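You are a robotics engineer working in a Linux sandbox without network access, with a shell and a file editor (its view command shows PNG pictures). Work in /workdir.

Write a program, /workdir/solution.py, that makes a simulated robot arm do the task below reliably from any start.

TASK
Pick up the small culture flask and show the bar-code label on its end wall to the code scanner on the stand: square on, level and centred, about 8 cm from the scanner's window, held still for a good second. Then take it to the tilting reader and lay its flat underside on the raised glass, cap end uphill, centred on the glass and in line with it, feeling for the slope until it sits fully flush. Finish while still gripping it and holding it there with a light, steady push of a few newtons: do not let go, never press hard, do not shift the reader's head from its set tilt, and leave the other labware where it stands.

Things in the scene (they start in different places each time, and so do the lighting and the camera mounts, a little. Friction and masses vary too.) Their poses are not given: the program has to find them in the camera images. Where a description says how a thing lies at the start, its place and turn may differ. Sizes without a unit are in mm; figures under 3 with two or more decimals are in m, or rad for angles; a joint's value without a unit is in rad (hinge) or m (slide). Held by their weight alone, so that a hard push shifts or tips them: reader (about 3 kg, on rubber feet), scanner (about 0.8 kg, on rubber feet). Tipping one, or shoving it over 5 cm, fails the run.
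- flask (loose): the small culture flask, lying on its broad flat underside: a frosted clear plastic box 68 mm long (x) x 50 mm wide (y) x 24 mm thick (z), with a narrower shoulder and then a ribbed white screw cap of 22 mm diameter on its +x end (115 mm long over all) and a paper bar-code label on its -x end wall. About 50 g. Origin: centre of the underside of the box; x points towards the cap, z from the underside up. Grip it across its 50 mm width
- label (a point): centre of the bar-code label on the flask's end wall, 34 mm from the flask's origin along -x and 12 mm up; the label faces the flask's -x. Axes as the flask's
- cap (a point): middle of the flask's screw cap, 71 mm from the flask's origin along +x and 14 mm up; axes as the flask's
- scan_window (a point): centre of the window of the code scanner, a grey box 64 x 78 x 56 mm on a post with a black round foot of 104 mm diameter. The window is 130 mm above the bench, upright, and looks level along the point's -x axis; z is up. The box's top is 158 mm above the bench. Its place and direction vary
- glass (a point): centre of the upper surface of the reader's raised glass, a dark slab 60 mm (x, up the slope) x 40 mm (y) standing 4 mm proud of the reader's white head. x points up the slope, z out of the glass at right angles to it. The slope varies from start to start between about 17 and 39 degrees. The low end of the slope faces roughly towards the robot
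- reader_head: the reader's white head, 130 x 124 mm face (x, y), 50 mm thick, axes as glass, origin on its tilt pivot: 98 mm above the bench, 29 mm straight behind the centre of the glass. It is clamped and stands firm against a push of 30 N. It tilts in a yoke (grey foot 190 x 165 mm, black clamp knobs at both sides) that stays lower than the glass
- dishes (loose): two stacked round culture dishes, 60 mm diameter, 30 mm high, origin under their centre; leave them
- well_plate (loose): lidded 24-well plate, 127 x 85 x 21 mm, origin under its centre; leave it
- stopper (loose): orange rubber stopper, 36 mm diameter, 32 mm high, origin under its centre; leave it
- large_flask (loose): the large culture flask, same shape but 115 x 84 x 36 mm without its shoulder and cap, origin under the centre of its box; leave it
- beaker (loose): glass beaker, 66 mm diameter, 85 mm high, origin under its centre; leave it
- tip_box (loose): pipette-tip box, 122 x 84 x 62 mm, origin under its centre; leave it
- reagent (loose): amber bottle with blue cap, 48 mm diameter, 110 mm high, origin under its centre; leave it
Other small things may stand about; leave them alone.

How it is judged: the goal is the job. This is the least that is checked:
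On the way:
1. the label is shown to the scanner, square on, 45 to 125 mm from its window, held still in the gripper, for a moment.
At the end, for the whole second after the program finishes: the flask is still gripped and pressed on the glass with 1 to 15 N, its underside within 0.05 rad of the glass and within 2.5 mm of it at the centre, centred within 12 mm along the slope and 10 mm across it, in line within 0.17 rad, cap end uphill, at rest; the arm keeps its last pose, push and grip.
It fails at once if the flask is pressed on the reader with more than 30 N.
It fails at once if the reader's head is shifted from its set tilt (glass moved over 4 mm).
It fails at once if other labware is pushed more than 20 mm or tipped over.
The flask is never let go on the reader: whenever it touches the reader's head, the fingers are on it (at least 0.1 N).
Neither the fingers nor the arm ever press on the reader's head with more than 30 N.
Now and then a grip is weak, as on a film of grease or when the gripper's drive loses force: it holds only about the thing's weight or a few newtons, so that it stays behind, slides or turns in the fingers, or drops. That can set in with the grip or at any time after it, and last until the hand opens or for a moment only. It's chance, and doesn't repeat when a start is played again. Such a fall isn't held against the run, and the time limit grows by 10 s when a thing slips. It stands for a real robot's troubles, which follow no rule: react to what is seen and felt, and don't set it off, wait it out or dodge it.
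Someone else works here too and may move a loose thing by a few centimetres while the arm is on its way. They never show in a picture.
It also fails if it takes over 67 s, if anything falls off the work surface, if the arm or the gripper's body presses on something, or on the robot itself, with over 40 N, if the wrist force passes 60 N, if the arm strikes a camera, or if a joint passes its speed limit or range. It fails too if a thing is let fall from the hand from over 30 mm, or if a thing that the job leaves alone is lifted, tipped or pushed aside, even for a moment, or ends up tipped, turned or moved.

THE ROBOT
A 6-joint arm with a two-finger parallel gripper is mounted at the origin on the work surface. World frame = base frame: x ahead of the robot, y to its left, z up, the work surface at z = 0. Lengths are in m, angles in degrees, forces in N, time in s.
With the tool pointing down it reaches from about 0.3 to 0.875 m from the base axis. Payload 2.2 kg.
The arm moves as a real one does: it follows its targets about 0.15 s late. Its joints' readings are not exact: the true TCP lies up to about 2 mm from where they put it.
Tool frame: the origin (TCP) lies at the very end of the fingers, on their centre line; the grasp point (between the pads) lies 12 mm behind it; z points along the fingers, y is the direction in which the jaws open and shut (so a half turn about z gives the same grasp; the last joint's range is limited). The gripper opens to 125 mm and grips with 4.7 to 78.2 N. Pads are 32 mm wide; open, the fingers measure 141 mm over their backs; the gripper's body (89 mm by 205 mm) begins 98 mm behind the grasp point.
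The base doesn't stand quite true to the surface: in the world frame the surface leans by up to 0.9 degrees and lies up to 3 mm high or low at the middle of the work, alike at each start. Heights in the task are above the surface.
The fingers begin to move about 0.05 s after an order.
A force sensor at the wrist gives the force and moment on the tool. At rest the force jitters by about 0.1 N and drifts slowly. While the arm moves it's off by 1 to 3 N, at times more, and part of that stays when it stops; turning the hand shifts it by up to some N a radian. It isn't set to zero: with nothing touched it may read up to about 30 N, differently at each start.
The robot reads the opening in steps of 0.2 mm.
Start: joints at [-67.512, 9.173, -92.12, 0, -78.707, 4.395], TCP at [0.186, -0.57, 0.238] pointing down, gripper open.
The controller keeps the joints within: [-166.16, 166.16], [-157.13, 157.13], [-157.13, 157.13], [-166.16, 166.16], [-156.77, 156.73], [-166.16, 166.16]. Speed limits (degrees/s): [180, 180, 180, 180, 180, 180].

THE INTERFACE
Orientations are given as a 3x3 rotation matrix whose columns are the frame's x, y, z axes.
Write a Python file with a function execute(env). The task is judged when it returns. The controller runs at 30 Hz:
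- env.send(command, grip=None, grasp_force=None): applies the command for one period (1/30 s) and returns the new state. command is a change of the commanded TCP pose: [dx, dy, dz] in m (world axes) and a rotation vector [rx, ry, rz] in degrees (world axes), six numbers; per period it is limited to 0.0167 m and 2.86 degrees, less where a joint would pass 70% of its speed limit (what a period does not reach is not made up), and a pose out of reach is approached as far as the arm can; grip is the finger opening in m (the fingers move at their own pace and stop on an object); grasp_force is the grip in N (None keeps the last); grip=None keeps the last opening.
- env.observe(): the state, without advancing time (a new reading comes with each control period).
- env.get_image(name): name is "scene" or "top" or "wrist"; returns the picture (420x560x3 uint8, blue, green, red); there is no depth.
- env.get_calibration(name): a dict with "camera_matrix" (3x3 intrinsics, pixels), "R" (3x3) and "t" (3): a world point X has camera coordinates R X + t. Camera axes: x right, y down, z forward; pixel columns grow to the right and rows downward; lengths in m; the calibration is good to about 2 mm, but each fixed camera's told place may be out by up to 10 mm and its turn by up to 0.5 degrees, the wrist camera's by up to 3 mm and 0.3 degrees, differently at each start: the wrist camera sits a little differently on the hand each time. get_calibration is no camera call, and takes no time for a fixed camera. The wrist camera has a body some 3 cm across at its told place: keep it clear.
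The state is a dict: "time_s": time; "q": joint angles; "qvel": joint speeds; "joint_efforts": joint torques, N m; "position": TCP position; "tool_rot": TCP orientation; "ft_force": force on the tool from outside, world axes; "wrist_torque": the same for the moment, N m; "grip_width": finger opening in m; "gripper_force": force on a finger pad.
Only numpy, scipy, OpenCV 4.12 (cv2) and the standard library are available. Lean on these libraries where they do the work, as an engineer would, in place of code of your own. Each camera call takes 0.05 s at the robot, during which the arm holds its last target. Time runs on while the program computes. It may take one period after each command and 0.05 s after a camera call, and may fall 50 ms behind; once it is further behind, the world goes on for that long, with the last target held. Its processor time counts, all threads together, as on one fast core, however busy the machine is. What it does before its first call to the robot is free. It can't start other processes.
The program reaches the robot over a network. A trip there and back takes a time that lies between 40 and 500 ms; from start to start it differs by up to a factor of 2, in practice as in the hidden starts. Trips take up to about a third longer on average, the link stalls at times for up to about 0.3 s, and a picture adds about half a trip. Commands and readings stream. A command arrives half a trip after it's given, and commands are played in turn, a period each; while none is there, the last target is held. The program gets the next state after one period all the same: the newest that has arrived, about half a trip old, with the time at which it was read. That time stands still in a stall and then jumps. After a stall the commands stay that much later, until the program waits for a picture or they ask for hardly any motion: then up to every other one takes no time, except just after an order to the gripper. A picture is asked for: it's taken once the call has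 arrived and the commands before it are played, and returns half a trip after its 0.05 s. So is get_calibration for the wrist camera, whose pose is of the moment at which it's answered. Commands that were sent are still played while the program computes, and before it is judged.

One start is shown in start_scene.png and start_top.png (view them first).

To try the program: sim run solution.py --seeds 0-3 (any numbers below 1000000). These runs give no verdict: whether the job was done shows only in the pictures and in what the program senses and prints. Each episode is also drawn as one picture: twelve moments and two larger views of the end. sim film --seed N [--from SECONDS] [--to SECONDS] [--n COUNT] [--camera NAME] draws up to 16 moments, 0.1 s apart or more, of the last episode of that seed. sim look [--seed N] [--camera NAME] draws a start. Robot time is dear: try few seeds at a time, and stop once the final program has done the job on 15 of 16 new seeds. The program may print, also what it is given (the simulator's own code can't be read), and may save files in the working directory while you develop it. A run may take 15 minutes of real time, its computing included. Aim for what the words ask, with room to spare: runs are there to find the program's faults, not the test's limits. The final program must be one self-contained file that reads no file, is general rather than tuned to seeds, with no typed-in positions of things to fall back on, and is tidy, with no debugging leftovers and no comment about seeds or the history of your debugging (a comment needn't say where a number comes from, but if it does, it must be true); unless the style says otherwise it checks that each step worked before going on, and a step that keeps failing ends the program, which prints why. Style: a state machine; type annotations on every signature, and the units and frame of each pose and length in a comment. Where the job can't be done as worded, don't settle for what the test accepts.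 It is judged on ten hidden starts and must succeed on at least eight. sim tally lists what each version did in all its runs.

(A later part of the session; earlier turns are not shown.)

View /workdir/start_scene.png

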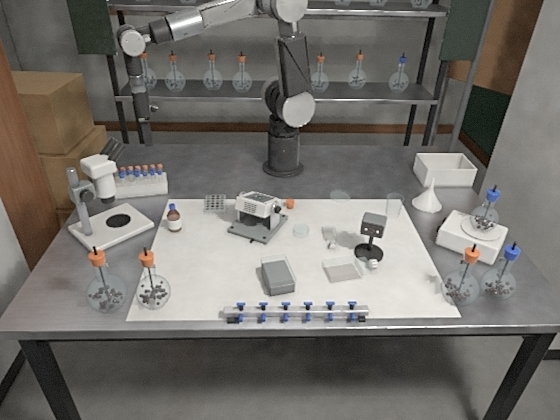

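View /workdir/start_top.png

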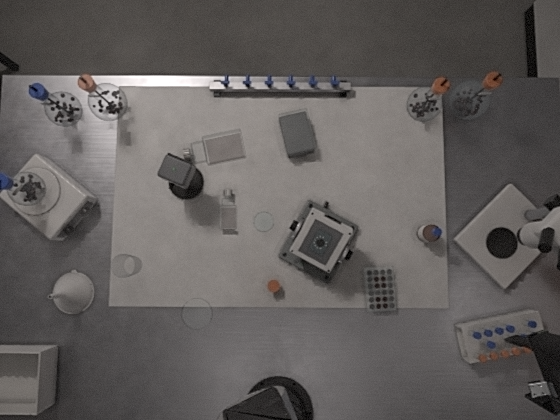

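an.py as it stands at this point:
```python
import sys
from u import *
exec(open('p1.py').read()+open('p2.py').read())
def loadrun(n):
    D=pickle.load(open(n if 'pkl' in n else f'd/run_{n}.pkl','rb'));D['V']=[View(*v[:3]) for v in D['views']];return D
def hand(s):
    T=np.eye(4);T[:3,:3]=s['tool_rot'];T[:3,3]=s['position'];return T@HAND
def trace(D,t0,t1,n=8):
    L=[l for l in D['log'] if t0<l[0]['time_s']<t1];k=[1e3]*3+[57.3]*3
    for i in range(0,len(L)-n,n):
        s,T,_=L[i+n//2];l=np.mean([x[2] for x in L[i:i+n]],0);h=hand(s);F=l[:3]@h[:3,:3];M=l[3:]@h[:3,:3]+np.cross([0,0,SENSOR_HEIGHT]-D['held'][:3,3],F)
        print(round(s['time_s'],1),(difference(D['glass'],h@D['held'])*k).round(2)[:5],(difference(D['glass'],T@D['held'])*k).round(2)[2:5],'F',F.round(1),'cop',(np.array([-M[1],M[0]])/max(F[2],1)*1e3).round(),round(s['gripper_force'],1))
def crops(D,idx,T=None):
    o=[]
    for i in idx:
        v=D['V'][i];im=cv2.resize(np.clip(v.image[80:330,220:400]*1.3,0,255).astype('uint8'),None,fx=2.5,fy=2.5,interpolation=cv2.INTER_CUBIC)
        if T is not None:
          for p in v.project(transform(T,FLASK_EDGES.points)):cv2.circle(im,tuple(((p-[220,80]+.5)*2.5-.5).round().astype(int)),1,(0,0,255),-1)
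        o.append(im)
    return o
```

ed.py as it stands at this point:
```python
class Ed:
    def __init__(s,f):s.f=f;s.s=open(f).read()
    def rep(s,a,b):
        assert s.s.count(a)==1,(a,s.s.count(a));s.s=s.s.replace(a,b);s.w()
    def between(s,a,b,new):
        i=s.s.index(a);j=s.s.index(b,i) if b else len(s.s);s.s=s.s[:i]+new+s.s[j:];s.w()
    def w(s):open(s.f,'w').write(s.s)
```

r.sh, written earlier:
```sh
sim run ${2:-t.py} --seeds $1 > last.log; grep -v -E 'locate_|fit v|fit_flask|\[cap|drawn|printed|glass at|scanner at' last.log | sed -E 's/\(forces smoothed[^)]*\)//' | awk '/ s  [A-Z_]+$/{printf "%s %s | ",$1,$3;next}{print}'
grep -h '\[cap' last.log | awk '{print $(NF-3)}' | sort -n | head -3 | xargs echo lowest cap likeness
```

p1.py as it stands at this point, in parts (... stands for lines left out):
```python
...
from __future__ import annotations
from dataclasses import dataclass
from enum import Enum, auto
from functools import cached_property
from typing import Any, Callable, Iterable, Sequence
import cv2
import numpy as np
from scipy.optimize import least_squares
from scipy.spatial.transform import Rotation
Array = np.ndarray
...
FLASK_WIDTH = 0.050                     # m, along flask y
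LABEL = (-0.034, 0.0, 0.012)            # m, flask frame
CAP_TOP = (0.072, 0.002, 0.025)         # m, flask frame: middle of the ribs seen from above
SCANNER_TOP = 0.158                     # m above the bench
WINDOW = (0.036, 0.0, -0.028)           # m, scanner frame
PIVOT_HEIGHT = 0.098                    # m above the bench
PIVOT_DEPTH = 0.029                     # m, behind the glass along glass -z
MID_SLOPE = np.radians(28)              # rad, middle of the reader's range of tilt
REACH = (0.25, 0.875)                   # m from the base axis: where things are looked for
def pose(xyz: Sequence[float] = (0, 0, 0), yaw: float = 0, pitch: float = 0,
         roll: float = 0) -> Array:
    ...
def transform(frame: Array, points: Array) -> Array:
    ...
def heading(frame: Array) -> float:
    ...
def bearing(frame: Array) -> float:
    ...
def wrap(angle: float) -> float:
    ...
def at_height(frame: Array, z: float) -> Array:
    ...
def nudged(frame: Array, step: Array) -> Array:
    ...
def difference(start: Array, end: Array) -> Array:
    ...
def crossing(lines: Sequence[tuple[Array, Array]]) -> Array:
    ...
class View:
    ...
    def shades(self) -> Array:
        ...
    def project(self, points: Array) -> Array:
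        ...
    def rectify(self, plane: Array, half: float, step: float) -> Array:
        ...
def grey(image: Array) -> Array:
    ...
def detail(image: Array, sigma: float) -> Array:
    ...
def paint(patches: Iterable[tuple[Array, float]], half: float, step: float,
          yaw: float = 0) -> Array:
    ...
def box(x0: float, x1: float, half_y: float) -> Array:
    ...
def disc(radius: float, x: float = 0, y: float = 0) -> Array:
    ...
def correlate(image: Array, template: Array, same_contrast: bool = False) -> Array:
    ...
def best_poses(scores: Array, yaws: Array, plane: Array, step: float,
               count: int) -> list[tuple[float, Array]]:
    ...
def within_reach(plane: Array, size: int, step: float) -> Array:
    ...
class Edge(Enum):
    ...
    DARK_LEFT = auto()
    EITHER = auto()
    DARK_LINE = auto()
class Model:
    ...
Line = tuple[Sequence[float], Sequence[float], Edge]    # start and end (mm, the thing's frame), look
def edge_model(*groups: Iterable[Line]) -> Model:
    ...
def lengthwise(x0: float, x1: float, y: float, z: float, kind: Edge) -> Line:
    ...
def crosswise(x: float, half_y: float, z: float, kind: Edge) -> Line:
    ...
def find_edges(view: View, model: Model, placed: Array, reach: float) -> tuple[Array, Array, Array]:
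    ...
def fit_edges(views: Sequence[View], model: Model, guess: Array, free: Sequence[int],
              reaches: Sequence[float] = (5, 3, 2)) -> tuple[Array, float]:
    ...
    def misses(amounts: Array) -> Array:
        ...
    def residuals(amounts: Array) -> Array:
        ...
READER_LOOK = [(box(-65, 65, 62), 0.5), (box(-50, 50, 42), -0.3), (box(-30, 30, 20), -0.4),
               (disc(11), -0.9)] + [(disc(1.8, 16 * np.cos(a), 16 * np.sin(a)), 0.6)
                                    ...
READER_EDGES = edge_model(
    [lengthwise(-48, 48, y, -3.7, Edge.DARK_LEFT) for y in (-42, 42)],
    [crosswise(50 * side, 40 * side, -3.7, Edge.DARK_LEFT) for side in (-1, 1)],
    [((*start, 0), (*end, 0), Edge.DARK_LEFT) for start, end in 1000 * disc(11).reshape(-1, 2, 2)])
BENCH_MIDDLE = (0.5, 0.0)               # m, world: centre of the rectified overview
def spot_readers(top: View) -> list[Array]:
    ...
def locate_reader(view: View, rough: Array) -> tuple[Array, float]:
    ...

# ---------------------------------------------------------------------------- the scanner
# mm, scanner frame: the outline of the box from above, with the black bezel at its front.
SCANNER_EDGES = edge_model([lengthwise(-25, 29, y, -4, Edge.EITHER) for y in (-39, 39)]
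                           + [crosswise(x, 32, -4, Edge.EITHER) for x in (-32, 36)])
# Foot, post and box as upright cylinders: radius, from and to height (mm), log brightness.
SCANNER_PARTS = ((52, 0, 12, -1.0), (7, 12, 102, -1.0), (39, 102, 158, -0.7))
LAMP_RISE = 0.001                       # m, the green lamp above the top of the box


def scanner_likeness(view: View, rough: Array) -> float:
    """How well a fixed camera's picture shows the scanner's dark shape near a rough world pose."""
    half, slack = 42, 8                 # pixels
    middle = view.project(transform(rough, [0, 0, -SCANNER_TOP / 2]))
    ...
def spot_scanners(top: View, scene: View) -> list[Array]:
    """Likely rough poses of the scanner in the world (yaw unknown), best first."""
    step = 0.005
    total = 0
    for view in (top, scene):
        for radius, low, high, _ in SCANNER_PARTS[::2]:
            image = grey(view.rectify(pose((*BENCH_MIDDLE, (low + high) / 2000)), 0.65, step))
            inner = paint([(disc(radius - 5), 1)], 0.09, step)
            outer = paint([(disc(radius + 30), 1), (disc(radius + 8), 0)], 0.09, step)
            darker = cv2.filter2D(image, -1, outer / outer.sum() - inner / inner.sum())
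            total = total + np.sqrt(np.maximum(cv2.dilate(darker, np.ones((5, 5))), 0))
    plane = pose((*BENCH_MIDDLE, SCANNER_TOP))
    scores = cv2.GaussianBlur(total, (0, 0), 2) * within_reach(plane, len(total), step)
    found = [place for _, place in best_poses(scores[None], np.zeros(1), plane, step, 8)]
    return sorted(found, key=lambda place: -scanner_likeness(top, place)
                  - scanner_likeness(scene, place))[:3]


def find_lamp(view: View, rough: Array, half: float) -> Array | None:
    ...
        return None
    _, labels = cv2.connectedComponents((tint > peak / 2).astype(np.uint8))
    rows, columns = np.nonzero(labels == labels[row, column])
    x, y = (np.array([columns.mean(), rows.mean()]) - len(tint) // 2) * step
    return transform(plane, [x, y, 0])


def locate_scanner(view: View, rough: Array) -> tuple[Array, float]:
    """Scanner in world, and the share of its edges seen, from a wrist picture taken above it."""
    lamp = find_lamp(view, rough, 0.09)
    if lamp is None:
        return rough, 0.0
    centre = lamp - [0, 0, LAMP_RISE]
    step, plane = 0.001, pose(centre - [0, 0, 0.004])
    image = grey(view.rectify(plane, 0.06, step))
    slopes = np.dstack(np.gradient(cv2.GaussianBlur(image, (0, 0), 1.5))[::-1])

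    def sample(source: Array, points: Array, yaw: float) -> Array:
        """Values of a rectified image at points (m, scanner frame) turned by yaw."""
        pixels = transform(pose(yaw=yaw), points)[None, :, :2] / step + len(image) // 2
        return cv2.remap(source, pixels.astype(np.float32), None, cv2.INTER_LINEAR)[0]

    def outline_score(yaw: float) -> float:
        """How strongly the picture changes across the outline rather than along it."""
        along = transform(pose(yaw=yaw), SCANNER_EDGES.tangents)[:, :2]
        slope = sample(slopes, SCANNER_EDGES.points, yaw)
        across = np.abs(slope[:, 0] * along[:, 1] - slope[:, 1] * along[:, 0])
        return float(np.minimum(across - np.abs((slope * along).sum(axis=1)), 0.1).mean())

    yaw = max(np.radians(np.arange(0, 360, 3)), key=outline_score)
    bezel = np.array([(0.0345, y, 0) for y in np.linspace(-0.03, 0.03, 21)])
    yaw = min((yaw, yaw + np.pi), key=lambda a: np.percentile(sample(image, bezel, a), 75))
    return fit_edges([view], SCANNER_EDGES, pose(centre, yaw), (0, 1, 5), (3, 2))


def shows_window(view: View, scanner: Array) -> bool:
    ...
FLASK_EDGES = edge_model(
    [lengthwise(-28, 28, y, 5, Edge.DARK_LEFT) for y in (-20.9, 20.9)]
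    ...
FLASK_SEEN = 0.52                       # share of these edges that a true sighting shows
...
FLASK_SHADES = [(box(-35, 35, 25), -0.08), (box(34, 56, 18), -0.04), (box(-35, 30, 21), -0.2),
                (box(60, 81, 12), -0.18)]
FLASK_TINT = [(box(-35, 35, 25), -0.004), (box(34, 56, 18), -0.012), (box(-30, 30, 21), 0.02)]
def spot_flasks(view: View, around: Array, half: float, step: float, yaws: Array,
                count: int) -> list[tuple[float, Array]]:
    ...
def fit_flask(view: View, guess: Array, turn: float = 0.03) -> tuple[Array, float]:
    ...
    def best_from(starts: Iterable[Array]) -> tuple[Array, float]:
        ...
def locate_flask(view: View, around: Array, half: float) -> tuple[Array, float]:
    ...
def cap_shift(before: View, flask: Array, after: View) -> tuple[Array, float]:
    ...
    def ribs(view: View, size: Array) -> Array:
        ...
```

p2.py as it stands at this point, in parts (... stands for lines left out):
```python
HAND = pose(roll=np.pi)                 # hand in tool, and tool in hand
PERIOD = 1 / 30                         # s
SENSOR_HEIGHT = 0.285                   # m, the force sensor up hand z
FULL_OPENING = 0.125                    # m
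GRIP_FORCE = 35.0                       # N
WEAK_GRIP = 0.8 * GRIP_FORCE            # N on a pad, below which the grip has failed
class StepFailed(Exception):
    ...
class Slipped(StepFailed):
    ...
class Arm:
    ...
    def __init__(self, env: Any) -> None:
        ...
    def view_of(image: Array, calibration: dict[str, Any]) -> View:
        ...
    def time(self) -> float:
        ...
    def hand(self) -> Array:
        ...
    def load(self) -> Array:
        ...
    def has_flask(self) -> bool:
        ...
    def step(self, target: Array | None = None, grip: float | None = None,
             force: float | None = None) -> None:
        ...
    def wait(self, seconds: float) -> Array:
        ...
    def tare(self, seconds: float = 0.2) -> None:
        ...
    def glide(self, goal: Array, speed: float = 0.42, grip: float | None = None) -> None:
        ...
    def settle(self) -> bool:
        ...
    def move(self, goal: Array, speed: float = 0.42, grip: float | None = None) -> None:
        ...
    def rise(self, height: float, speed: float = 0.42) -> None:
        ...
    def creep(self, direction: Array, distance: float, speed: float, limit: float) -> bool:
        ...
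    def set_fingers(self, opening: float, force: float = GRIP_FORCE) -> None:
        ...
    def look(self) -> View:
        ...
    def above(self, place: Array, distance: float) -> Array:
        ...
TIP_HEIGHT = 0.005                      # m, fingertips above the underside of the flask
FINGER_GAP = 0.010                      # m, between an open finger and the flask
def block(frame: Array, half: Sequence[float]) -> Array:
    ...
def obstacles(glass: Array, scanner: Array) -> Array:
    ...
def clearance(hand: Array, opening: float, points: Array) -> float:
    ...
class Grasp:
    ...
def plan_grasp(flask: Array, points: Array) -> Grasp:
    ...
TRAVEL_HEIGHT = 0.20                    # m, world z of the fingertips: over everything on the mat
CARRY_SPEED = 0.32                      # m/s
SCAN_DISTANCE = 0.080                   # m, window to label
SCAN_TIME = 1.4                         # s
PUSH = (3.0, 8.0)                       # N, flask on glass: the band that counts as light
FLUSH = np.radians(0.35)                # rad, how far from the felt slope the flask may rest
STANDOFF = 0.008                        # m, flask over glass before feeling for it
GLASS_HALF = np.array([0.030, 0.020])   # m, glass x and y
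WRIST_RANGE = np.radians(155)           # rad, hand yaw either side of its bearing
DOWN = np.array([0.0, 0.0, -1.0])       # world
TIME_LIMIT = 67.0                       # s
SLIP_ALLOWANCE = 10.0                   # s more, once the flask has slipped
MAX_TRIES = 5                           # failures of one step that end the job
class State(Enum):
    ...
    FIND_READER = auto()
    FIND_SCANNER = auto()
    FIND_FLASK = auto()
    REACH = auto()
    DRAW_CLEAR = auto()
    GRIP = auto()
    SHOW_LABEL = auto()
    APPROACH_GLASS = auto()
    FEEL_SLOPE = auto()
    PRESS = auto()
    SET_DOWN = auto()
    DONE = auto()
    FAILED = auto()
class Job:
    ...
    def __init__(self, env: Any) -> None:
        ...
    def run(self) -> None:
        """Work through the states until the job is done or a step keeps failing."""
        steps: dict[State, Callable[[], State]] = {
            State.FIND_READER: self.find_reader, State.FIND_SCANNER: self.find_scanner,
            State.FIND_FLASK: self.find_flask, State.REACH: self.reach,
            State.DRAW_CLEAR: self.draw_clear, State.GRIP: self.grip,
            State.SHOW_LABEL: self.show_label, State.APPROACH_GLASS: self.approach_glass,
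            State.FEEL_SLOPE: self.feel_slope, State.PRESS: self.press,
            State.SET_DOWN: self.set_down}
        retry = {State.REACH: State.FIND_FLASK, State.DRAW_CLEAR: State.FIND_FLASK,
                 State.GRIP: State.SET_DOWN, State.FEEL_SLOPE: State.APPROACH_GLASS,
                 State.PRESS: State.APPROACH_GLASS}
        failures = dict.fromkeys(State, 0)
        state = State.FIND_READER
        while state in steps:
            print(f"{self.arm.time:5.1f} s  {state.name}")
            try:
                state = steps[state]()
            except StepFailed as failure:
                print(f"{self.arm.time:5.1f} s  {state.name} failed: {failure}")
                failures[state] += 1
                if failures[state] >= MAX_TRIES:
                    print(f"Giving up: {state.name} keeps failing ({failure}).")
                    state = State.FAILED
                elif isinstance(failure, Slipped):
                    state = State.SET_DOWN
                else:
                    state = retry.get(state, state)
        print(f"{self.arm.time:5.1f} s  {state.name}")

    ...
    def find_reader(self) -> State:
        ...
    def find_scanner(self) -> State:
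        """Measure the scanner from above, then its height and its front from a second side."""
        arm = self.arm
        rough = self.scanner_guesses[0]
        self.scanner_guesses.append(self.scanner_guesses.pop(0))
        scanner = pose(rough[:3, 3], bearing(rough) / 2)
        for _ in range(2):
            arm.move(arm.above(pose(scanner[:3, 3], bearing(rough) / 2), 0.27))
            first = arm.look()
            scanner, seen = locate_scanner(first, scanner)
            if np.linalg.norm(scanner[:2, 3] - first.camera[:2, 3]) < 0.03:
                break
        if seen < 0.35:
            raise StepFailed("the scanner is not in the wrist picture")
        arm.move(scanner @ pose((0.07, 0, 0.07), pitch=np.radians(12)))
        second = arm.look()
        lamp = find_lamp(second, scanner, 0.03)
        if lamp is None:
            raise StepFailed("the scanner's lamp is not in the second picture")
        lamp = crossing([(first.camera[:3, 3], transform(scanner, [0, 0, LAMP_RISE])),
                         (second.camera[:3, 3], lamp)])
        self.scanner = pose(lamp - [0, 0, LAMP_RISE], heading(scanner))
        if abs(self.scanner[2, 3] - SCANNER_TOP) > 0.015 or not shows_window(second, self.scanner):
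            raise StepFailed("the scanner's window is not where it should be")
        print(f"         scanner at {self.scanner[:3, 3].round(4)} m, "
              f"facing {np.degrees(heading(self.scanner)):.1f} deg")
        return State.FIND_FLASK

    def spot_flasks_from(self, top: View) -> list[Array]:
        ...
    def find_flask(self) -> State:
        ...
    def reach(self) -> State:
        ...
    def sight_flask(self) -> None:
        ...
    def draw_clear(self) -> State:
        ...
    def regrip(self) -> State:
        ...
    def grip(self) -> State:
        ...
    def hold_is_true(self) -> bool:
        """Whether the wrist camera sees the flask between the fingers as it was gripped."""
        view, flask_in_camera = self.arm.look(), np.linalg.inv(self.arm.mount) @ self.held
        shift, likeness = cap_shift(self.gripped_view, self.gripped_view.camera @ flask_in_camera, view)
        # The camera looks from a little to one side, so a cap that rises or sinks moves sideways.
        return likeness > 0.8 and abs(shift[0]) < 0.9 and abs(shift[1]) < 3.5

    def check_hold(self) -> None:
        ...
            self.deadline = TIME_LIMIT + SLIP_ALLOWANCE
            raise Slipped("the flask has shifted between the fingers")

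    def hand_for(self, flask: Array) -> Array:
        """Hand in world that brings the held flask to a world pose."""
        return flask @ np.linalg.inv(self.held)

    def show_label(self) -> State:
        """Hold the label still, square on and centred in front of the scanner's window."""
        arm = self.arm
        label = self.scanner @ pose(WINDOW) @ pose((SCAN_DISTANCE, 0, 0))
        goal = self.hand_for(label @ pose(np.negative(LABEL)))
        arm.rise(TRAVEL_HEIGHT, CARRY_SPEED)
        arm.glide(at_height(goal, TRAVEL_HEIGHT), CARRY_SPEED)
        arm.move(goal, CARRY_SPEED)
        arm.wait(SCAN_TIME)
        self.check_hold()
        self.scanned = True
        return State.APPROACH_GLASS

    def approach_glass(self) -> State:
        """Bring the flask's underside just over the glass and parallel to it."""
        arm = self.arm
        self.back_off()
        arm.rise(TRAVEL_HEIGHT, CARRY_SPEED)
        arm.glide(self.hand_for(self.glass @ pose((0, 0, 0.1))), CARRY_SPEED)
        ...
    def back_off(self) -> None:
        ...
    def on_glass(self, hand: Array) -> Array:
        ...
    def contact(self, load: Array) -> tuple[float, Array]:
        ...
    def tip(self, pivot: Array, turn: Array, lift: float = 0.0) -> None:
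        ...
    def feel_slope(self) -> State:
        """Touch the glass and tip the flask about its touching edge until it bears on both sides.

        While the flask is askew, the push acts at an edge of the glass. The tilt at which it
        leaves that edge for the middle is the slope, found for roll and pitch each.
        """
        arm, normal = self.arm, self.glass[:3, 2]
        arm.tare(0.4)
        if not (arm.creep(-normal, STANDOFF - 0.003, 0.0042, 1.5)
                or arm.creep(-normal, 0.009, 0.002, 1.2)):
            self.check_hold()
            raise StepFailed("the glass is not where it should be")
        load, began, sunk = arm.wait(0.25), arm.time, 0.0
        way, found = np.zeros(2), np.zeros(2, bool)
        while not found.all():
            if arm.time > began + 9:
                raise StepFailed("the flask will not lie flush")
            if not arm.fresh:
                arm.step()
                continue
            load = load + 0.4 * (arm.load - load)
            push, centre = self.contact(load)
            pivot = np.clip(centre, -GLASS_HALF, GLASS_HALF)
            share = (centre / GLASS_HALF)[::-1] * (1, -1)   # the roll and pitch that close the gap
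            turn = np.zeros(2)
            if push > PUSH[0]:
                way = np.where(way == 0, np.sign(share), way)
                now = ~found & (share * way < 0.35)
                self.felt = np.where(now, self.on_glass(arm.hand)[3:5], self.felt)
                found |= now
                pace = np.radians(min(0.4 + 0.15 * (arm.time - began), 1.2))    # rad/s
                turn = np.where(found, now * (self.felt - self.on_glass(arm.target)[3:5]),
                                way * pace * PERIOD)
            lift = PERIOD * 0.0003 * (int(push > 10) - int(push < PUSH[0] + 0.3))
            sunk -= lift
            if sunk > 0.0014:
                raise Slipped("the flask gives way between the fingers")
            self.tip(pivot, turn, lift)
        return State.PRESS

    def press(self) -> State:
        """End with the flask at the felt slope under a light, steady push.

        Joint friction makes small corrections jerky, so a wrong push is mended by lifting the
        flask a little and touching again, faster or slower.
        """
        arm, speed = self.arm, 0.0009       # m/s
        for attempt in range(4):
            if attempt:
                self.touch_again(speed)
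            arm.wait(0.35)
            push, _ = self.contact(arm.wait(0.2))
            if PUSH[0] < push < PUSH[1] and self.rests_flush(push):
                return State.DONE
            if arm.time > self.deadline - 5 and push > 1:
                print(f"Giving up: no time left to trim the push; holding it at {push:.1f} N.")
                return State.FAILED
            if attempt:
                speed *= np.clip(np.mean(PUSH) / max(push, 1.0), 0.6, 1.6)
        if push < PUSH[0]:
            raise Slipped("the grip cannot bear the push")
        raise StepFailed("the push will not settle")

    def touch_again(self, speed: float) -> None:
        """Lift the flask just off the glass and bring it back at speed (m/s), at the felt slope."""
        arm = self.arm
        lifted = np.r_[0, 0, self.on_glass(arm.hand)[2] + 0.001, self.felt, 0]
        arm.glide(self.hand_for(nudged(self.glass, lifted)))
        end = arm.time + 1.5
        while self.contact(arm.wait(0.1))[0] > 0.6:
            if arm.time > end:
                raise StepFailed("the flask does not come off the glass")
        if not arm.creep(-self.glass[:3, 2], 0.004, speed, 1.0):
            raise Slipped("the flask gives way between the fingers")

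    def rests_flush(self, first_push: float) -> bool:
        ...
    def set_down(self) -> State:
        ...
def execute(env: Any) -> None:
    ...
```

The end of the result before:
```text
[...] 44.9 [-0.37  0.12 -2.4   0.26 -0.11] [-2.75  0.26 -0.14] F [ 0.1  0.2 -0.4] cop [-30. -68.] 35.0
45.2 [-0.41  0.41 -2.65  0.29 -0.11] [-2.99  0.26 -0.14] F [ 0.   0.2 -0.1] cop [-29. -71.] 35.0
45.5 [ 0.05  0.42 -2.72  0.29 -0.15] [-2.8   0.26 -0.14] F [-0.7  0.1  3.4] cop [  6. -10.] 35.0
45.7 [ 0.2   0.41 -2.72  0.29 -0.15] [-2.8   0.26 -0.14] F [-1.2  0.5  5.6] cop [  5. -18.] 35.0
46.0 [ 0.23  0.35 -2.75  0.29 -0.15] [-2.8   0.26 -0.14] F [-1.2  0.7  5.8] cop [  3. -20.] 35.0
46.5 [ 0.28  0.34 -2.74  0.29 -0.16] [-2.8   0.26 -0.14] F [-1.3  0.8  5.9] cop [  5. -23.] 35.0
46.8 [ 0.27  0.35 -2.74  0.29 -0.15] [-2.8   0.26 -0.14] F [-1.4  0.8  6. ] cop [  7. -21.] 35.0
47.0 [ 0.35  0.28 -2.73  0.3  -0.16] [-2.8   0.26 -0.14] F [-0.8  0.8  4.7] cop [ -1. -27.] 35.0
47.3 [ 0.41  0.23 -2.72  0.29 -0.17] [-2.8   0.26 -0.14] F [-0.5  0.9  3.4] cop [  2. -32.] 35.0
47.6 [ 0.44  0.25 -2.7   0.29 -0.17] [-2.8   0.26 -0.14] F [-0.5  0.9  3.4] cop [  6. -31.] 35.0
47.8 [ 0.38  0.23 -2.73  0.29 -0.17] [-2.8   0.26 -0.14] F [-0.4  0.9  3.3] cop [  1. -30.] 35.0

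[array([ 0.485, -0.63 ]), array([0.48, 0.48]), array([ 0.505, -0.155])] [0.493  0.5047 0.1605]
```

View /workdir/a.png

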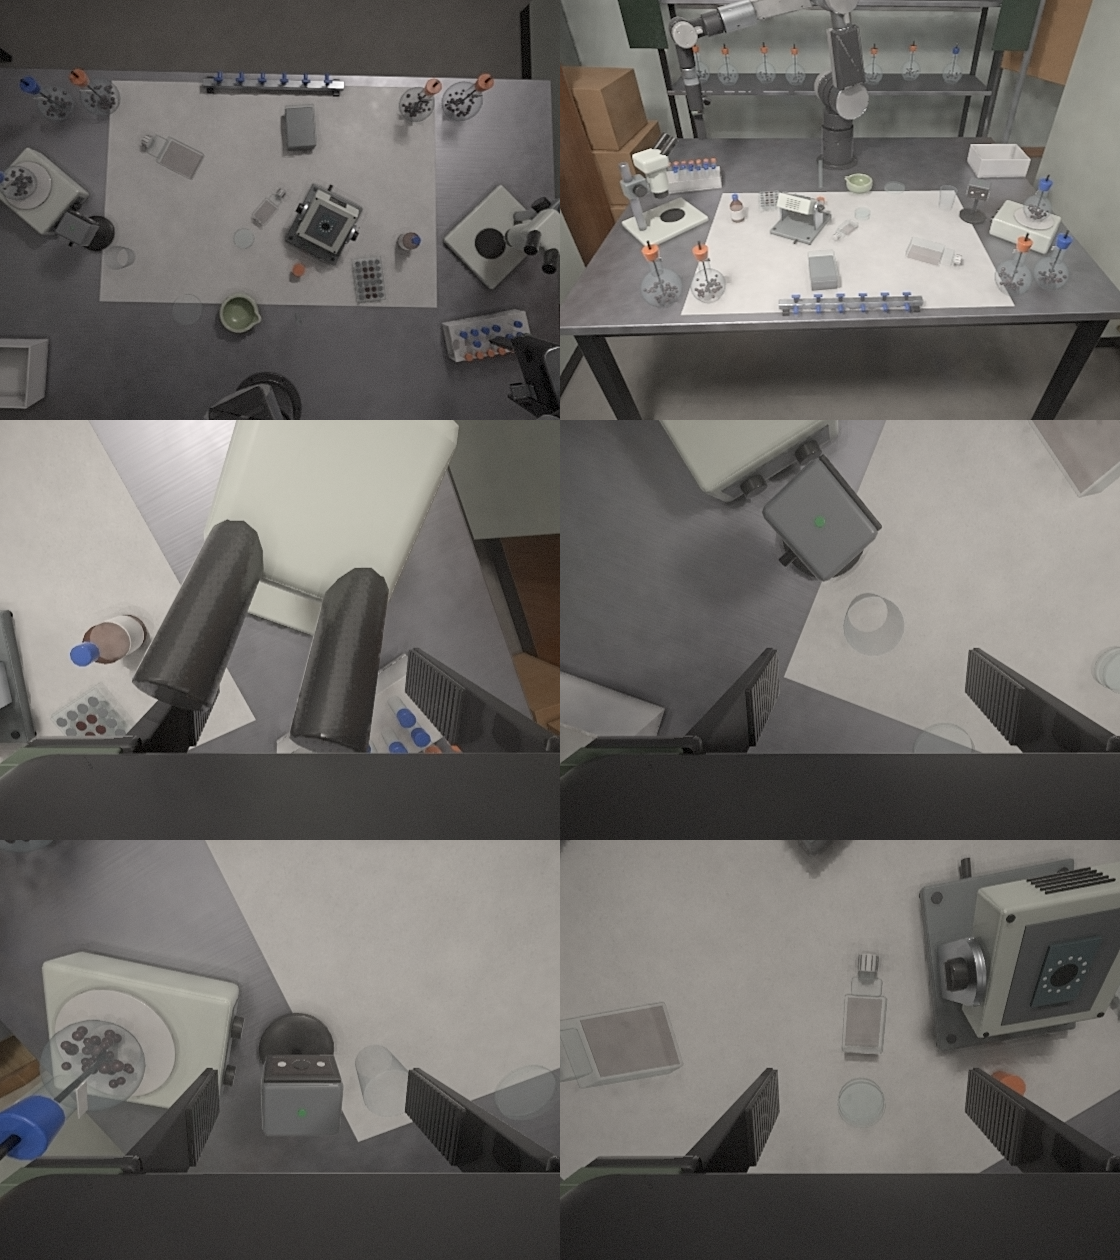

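```bash
cd /workdir; cat > t11.py <<'E'
from an import *
import glob,t2
D=loadrun('20361541');T=[View(*f) for f in D['fixed']]
def ray(v,uv):return v.camera[:3,3],v.camera[:3,3]+v.camera[:3,:3]@np.linalg.solve(v.matrix,[*uv,1])
print('blue cap',crossing([ray(D['V'][4],(20,295)),ray(T[1],(485,185))]))
print('orange L',crossing([ray(T[0],(79,77)),ray(T[1],(464,243))]),'orange R',crossing([ray(T[0],(433,87)),ray(T[1],(141,252))]), 'eyepiece',crossing([ray(T[0],(549,266)),ray(T[1],(110,138))]))
print([(round(x[3],1),x[4][:3,3]) for x in D['views'][2:5]])
def lampscore(top,p):
    b,g,r=cv2.split(top.rectify(p,.07,.002));t=cv2.GaussianBlur(g-(b+r)/2,(0,0),1.5);t-=cv2.GaussianBlur(t,(0,0),5)
    t=t[15:-15,15:-15];_,pk,_,loc=cv2.minMaxLoc(t);return round(pk,3),(np.array(loc)-20)*2
sets=[[View(*f) for f in loadrun(n)['fixed']] for n in sorted(glob.glob('d/run_20[23]*'))]+[t2.load(i) for i in range(40)]
for top,sc in sets:
    print(*[(p[:2,3].round(2).tolist(),round(scanner_likeness(top,p)+scanner_likeness(sc,p),2),*lampscore(top,p)) for p in spot_scanners(top,sc)])
E
python3 t11.py | sed 's/array//g'
```

```text
blue cap [0.612  0.6808 0.2217]
orange L [0.8771 0.5066 0.1821] orange R [ 0.8838 -0.4134  0.1677] eyepiece [ 0.4253 -0.6086  0.3092]
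[(8.7, ([ 0.4077, -0.6133,  0.2233])), (13.1, ([0.4168, 0.4324, 0.2236])), (15.0, ([0.5554, 0.4729, 0.2279]))]
([0.6, 0.28], 1.38, 0.058, ([-14,   8])) ([0.74, 0.23], 0.66, 0.005, ([ -8, -24])) ([0.63, -0.3], 0.66, 0.015, ([ 28, -12]))
([0.6, 0.38], 1.3, 0.036, ([-12,   6])) ([0.29, 0.06], 0.83, 0.025, ([-10, -24])) ([0.49, -0.62], 0.8, 0.011, ([-2, 30]))
([0.57, 0.44], 1.06, 0.046, ([ 4, 30])) ([0.36, 0.55], 0.72, 0.003, ([ 10, -38])) ([0.49, -0.62], 0.69, 0.01, ([-20, -40]))
([0.52, 0.26], 1.57, 0.048, ([ 8, 16])) ([0.44, 0.28], 0.74, 0.014, ([38,  6])) ([0.6, -0.3], 0.6, 0.012, ([ 6, 22]))
([0.52, 0.35], 1.25, 0.018, ([-2, 32])) ([0.48, -0.62], 0.83, 0.009, ([  0, -38])) ([0.54, -0.18], 0.69, 0.015, ([ 2, -8]))
([0.56, 0.34], 1.59, 0.044, ([ 2, 12])) ([0.5, -0.65], 0.9, 0.009, ([-38,  -6])) ([0.5, -0.58], 0.61, 0.006, ([ -6, -24]))
([0.48, -0.63], 0.81, 0.012, ([-6, 18])) ([0.48, 0.48], 0.73, 0.056, ([ 8, 34])) ([0.5, -0.16], 0.6, 0.016, ([-6, 38]))
([0.5, 0.38], 1.49, 0.039, ([-6,  8])) ([0.48, -0.64], 0.87, 0.004, ([10, 26])) ([0.5, -0.15], 0.6, 0.012, ([-26,  18]))
([0.55, 0.28], 1.4, 0.049, ([16, 16])) ([0.8, -0.14], 0.73, 0.005, ([-10, -22])) ([0.38, -0.24], 0.66, 0.009, ([ 6, 22]))
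([0.5, 0.52], 0.99, 0.044, ([ 34, -38])) ([0.52, 0.46], 0.98, 0.045, ([ 4, 28])) ([0.47, -0.62], 0.82, 0.014, ([16, 40]))
([0.54, 0.39], 1.34, 0.028, ([24, 16])) ([0.8, -0.1], 0.7, 0.003, ([-22, -34])) ([0.48, -0.62], 0.68, 0.011, ([ 4, 36]))
([0.52, 0.38], 1.39, 0.045, ([14,  6])) ([0.48, -0.62], 0.73, 0.007, ([-34, -22])) ([0.42, -0.35], 0.72, 0.008, ([-6, 28]))
([0.52, 0.38], 1.45, 0.05, ([20,  8])) ([0.47, -0.62], 0.81, 0.011, ([32, 40])) ([0.26, 0.06], 0.61, 0.037, ([-6,  6]))
([0.57, 0.29], 1.37, 0.048, ([18, 18])) ([0.48, -0.62], 0.68, 0.012, ([34, 30])) ([0.26, -0.02], 0.63, 0.025, ([26, 40]))
([0.55, 0.38], 1.46, 0.046, ([16,  8])) ([0.46, -0.62], 0.91, 0.008, ([-30, -16])) ([0.6, -0.16], 0.59, 0.01, ([-16,  40]))
([0.54, 0.42], 1.23, 0.051, ([24, 12])) ([0.48, -0.62], 0.66, 0.01, ([ -8, -40])) ([0.76, -0.09], 0.6, 0.005, ([-24, -18]))
([0.56, 0.28], 1.35, 0.055, ([18, 12])) ([0.48, -0.64], 0.81, 0.017, ([22, 26])) ([0.72, 0.24], 0.68, 0.005, ([ 2, 18]))
([0.56, 0.44], 1.05, 0.047, ([ 8, 28])) ([0.54, 0.5], 1.04, 0.046, ([ 38, -38])) ([0.36, 0.56], 0.77, 0.002, ([-14,   8]))
([0.58, 0.38], 1.31, 0.037, ([10, 10])) ([0.47, -0.62], 0.92, 0.009, ([ 4, 40])) ([0.28, 0.1], 0.89, 0.027, ([-18, -30]))
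([0.52, 0.28], 1.53, 0.05, ([28,  6])) ([0.46, -0.62], 0.74, 0.013, ([  2, -40])) ([0.59, -0.29], 0.59, 0.014, ([12,  0]))
([0.55, 0.34], 1.56, 0.045, ([24,  6])) ([0.48, -0.65], 0.9, 0.014, ([-14, -12])) ([0.78, -0.08], 0.87, 0.005, ([ 22, -28]))
([0.5, 0.36], 1.38, 0.018, ([16, 22])) ([0.47, -0.62], 0.82, 0.006, ([ 12, -40])) ([0.7, -0.14], 0.69, 0.005, ([-34,   2]))
([0.47, -0.62], 0.83, 0.015, ([-18,  36])) ([0.48, 0.48], 0.7, 0.054, ([22, 30])) ([0.37, -0.28], 0.55, 0.009, ([-40,  16]))
([0.49, 0.37], 1.44, 0.039, ([20, 10])) ([0.46, -0.63], 0.88, 0.004, ([  8, -34])) ([0.8, -0.06], 0.68, 0.004, ([-8, 30]))
([0.54, 0.42], 1.2, 0.039, ([18, 24])) ([0.48, -0.64], 0.8, 0.015, ([ -8, -28])) ([0.57, -0.24], 0.46, 0.012, ([-20,  10]))
([0.54, 0.34], 1.39, 0.041, ([10,  4])) ([0.36, 0.42], 0.81, 0.003, ([24, -8])) ([0.47, -0.62], 0.79, 0.005, ([-40,  -8]))
([0.6, 0.34], 1.48, 0.051, ([18, 12])) ([0.47, -0.62], 0.89, 0.007, ([18, 30])) ([0.71, -0.2], 0.52, 0.006, ([-38,  20]))
([0.6, 0.32], 1.58, 0.039, ([18,  4])) ([0.48, -0.65], 0.88, 0.008, ([  4, -12])) ([0.82, -0.08], 0.86, 0.003, ([-10,  30]))
([0.47, 0.35], 1.47, 0.054, ([16, -6])) ([0.47, -0.63], 0.79, 0.006, ([-14, -16])) ([0.23, -0.53], 0.63, 0.025, ([18, 18]))
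([0.64, 0.33], 1.5, 0.027, ([22,  2])) ([0.57, 0.32], 1.05, 0.004, ([32, -2])) ([0.47, -0.62], 0.76, 0.008, ([ -4, -38]))
([0.54, 0.36], 1.35, 0.055, ([32, 10])) ([0.47, -0.62], 0.71, 0.01, ([28, 12])) ([0.8, -0.1], 0.64, 0.004, ([-32, -26]))
([0.6, 0.28], 1.41, 0.045, ([ 34, -10])) ([0.55, 0.33], 1.09, 0.003, ([ 32, -28])) ([0.47, -0.62], 0.8, 0.018, ([  0, -40]))
([0.54, 0.42], 1.2, 0.023, ([14, 24])) ([0.55, 0.5], 0.9, 0.011, ([  8, -40])) ([0.48, -0.62], 0.74, 0.009, ([ 8, 36]))
([0.52, 0.38], 1.14, 0.032, ([40, -2])) ([0.46, -0.64], 0.83, 0.007, ([-18, -20])) ([0.4, -0.29], 0.57, 0.011, ([40, 38]))
([0.5, 0.32], 1.44, 0.045, ([ 6, -2])) ([0.48, -0.62], 0.71, 0.006, ([26, 10])) ([0.46, -0.35], 0.56, 0.011, ([14, 16]))
([0.5, 0.36], 1.45, 0.042, ([32,  2])) ([0.47, -0.62], 0.71, 0.005, ([40, 40])) ([0.76, -0.16], 0.61, 0.003, ([-24,  16]))
([0.55, 0.36], 1.47, 0.038, ([20, 12])) ([0.46, -0.64], 0.77, 0.01, ([ -6, -40])) ([0.7, 0.3], 0.66, 0.005, ([10,  8]))
([0.44, 0.32], 1.36, 0.04, ([26, 14])) ([0.47, -0.62], 0.76, 0.006, ([-12, -40])) ([0.25, 0.04], 0.62, 0.029, ([10, 40]))
([0.62, 0.33], 1.58, 0.034, ([24,  6])) ([0.48, -0.64], 0.95, 0.006, ([-10, -38])) ([0.77, 0.3], 0.64, 0.005, ([ 4, 28]))
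([0.44, 0.34], 1.45, 0.051, ([12, -4])) ([0.26, 0.06], 0.73, 0.043, ([40, 34])) ([0.48, -0.62], 0.63, 0.006, ([-16,  32]))
([0.58, 0.36], 1.32, 0.031, ([12, 28])) ([0.48, -0.62], 0.73, 0.007, ([20, 22])) ([0.68, -0.24], 0.66, 0.014, ([-10,   0]))
([0.56, 0.32], 1.44, 0.051, ([6, 6])) ([0.72, -0.09], 1.0, 0.003, ([22, 22])) ([0.27, 0.08], 0.96, 0.051, ([-6,  8]))
([0.49, 0.44], 1.38, 0.045, ([26,  6])) ([0.74, -0.06], 0.92, 0.003, ([ 8, 28])) ([0.46, -0.63], 0.77, 0.004, ([26, 14]))
([0.52, 0.3], 1.45, 0.035, ([14,  2])) ([0.47, -0.62], 0.81, 0.006, ([-18,  36])) ([0.28, 0.06], 0.6, 0.021, ([  8, -18]))
([0.5, 0.28], 1.34, 0.038, ([18, -4])) ([0.48, -0.62], 0.72, 0.006, ([-18, -34])) ([0.67, 0.26], 0.62, 0.003, ([ 40, -22]))
([0.5, 0.36], 1.18, 0.041, ([16, 24])) ([0.26, -0.0], 0.63, 0.026, ([26, 40])) ([0.54, -0.49], 0.57, 0.01, ([-12,  40]))
([0.44, 0.39], 1.41, 0.038, ([26,  8])) ([0.47, -0.63], 0.77, 0.008, ([  2, -36])) ([0.72, -0.17], 0.54, 0.014, ([-38,  34]))
([0.6, 0.32], 1.5, 0.046, ([28,  4])) ([0.47, -0.63], 0.89, 0.024, ([ -4, -36])) ([0.74, 0.28], 0.63, 0.006, ([-36,  24]))
```

```bash
cd /workdir; python3 - <<'E'
from ed import Ed
e=Ed('p1.py')
e.between("    found = [place for _, place in best_poses(scores[None]","def locate_scanner",'''    ranked = []
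    for _, place in best_poses(scores[None], np.zeros(1), plane, step, 8):
        lamp, green = find_lamp(top, place, 0.045)
        score = scanner_likeness(top, place) + scanner_likeness(scene, place) + 15 * min(green, 0.04)
        ranked.append((score, pose(lamp - [0, 0, LAMP_RISE]) if green > 0.02 else place))
    return [place for _, place in sorted(ranked, key=lambda entry: -entry[0])[:3]]


def find_lamp(view: View, rough: Array, half: float) -> tuple[Array, float]:
    """The greenest spot within half m of a rough scanner pose: world point (m), and its tint."""
    step, plane = 0.001, rough @ pose((0, 0, LAMP_RISE))
    blue, green, red = cv2.split(view.rectify(plane, half + 0.02, step))
    tint = detail(cv2.GaussianBlur(green - (blue + red) / 2, (0, 0), 2.5), 10)[20:-20, 20:-20]
    _, peak, _, (column, row) = cv2.minMaxLoc(tint)
    _, labels = cv2.connectedComponents((tint >= peak - abs(peak) / 2).astype(np.uint8))
    rows, columns = np.nonzero(labels == labels[row, column])
    x, y = (np.array([columns.mean(), rows.mean()]) - len(tint) // 2) * step
    return transform(plane, [x, y, 0]), peak


''')
e.rep('''    lamp = find_lamp(view, rough, 0.09)
    if lamp is None:''','''    lamp, green = find_lamp(view, rough, 0.09)
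    if green < LAMP_TINT:''')
e.rep("LAMP_RISE = 0.001 ","LAMP_TINT = 0.04                        # least log green over red and blue, in a wrist picture\nLAMP_RISE = 0.001 ")
e=Ed('p2.py')
e.rep('''        lamp = find_lamp(second, scanner, 0.03)
        if lamp is None:''','''        lamp, green = find_lamp(second, scanner, 0.03)
        if green < LAMP_TINT:''')
e.rep("likeness > 0.8","likeness > 0.68")
e.between("            turn = np.zeros(2)\n","            sunk -= lift",'''            firm = push > 2.5           # enough for the centre to be trusted
            way = np.where(firm & (way == 0), np.sign(share), way)
            now = firm & ~found & (share * way < 0.35)
            measured, sent = self.on_glass(arm.hand), self.on_glass(arm.target)
            self.felt = np.where(now, measured[3:5], self.felt)
            found |= now
            pace = np.radians(min(0.4 + 0.12 * (arm.time - began), 1.2)) * (push > 1.2)     # rad/s
            turn = np.where(found, now * (self.felt - sent[3:5]), way * pace * PERIOD)
            sink = push < PUSH[0] and measured[2] - sent[2] < (0.00025 if way.all() and pace else 0.0006)
            lift = 0.00035 * PERIOD * (int(push > 9) - int(sink))
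''')
e.between("        lifted = np.r_[0, 0, self.on","        if not arm.creep(-self.glass",'''        height, pressed = self.on_glass(arm.hand)[2], True      # m, along glass z
        for lift in np.arange(0.0002, 0.005, 0.0025 * PERIOD):
            arm.step(self.hand_for(nudged(self.glass, np.r_[0, 0, height + lift, self.felt, 0])))
            pressed = self.contact(arm.load)[0] > 0.6
            if not pressed and lift > 0.001:
                break
        if pressed:
            raise StepFailed("the flask does not come off the glass")
        arm.creep(-self.glass[:3, 2], max(lift - 0.001, 0.0), 0.003, 1.2)
''')
e.rep("0.004, speed, 1.0)","0.004, speed, 1.2)")
e.rep("self.arm, 0.0009 ","self.arm, 0.0010 ")
E
python3 - <<'E'
from an import *
import glob,t2
sets=[[View(*f) for f in loadrun(n)['fixed']]+[loadrun(n)] for n in sorted(glob.glob('d/run_20[23]*'))]
for top,sc,D in sets:
    i=3 if np.linalg.norm(D['views'][2][2][:2,3]-D['scanner'][:2,3])>.1 else 2
    print(((spot_scanners(top,sc)[0]-D['scanner'])[:2,3]*1000).round(),round(find_lamp(D['V'][i],D['scanner'],.05)[1],2),round(find_lamp(D['V'][i+1],D['scanner'],.05)[1],2),end='; ')
print([round(spot_scanners(*t2.load(i))[0][1,3],2) for i in range(40)])
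E
cat > inj.py <<'E'
# injected faults, chosen by where the reader stands
_ex=execute
def execute(env):
    send=env.send;st={'t':None,'mode':None,'n':0}
    def hook(name,mode_delay):
        f=getattr(Job,name)
        def g(self):
            if st['mode'] is None and abs(self.glass[1,3]-mode_delay[0])<.004:st.update(mode=mode_delay[1],t=self.arm.time+mode_delay[2])
            return f(self)
        setattr(Job,name,g)
    _st=Arm.step
    def step(self,target=None,grip=None,force=None):
        if st['t'] and self.time>st['t']:
            st['n']+=1
            if st['n']==1:print('INJECT',st['mode'],self.time,self.hand[:3,3])
            if st['mode']=='weak':force=5.;st['t']=None
            elif st['n']<6:grip=.054
            else:grip=.035;st['t']=None
        _st(self,target,grip,force)
    Arm.step=step
    hook('show_label',(-.3318,'drop',1.4));hook('approach_glass',(-.3556,'weak',3.0));hook('press',(-.2104,'drop',.1))
    _ex(env)
E
cat p1.py p2.py dev.py > t.py; cat t.py inj.py > ti.py; bash r.sh 0,3,7 ti.py
```

```text
[ 2. -4.] 0.24 0.22; [ 4. -2.] 0.21 0.07; [10.  6.] 0.18 0.08; [-9.  2.] 0.23 0.2; [7. 9.] 0.16 0.21; [1. 5.] 0.21 0.17; [-4. 10.] 0.19 0.22; [1. 2.] 0.17 0.17; [np.float64(0.3), np.float64(0.48), np.float64(0.41), np.float64(0.39), np.float64(0.38), np.float64(0.31), np.float64(0.39), np.float64(0.43), np.float64(0.29), np.float64(0.46), np.float64(0.39), np.float64(0.29), np.float64(0.34), np.float64(0.38), np.float64(0.5), np.float64(0.38), np.float64(0.44), np.float64(0.35), np.float64(0.36), np.float64(0.32), np.float64(0.34), np.float64(0.33), np.float64(0.37), np.float64(0.27), np.float64(0.45), np.float64(0.38), np.float64(0.32), np.float64(0.36), np.float64(0.37), np.float64(0.33), np.float64(0.34), np.float64(0.33), np.float64(0.39), np.float64(0.33), np.float64(0.45), np.float64(0.31), np.float64(0.27), np.float64(0.38), np.float64(0.4), np.float64(0.32)]
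seed 0: ran (52.6 s, 0.53 s of it while the program computed)
  peaks : {'wrist_N': 10.57, 'joint_speed': 0.51}
0.5 FIND_READER | 5.8 FIND_SCANNER | 10.2 FIND_FLASK | 12.1 REACH | 19.0 GRIP | 21.0 SHOW_LABEL | 25.6 APPROACH_GLASS |     INJECT weak 28.7 [ 0.5172 -0.2248  0.2112]
     29.1 s  APPROACH_GLASS failed: the grip went slack
29.1 SET_DOWN | 36.4 GRIP | 38.3 APPROACH_GLASS | 42.5 FEEL_SLOPE | 48.6 PRESS |              push 7.8 N at [-14.  17.] mm; felt slope [ 0.03 -0.96] deg from the seen one
49.9 DONE |     after end: (7.8, [-13.0, 17.0]) (7.9, [-13.0, 20.0]) (7.9, [-14.0, 16.0]) (7.8, [-13.0, 18.0])
    saved d/run_20579564.pkl bench 0.0013 held [ 0.0005 -0.0004 -0.0049]
seed 3: ran (55.04 s, 3.59 s of it while the program computed)
  peaks : {'wrist_N': 7.97, 'joint_speed': 0.54}; upsets: ['flask was moved 25 mm at 6.8 s']
0.4 FIND_READER | 5.6 FIND_SCANNER | 10.4 FIND_FLASK | 12.5 REACH | 19.6 GRIP |      20.6 s  GRIP failed: the grip went slack
20.6 SET_DOWN | 22.0 GRIP |      23.0 s  GRIP failed: the grip went slack
23.0 SET_DOWN | 24.4 GRIP | 26.2 SHOW_LABEL |     INJECT drop 27.6 [0.635  0.1586 0.1996]
     27.8 s  SHOW_LABEL failed: the grip went slack
27.8 SET_DOWN | 29.4 FIND_FLASK |      30.6 s  FIND_FLASK failed: the flask is not in the wrist picture
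30.6 FIND_FLASK |      37.1 s  FIND_FLASK failed: the flask is not in the wrist picture
37.1 FIND_FLASK |      40.1 s  FIND_FLASK failed: the flask is not in the wrist picture
40.1 FIND_FLASK |      44.2 s  FIND_FLASK failed: the flask is not in the wrist picture
44.2 FIND_FLASK |      52.3 s  FIND_FLASK failed: the flask is not in the wrist picture
    Giving up: FIND_FLASK keeps failing (the flask is not in the wrist picture).
52.3 FAILED |     after end: (-0.1, [-88.0, 9.0]) (-0.2, [-97.0, -26.0]) (-0.3, [-93.0, -39.0]) (-0.3, [-100.0, -18.0])
    saved d/run_20590895.pkl bench 0.001 held [-0.      0.0001 -0.0052]
seed 7: stopped at 67.00 s: out of time (67.0 s, 0.83 s of it while the program computed)
  peaks : {'wrist_N': 9.17, 'joint_speed': 0.51}
0.4 FIND_READER | 5.8 FIND_SCANNER | 10.1 FIND_FLASK | 12.4 REACH | 19.2 GRIP |      20.2 s  GRIP failed: the grip went slack
20.2 SET_DOWN | 21.6 GRIP | 23.6 SHOW_LABEL | 29.0 APPROACH_GLASS | 33.9 FEEL_SLOPE | 38.8 PRESS |     INJECT drop 38.8917 [ 0.4856 -0.2098  0.1316]
     39.1 s  PRESS failed: the grip went slack
39.1 SET_DOWN |                [hold false]
51.1 FIND_FLASK | 52.8 REACH | 57.8 GRIP | 59.7 APPROACH_GLASS | 63.2 FEEL_SLOPE |     saved d/run_20609497.pkl bench 0.0015 held [ 0.0003  0.001  -0.0051]
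3 run
lowest cap likeness 0.46 0.92 0.95
```

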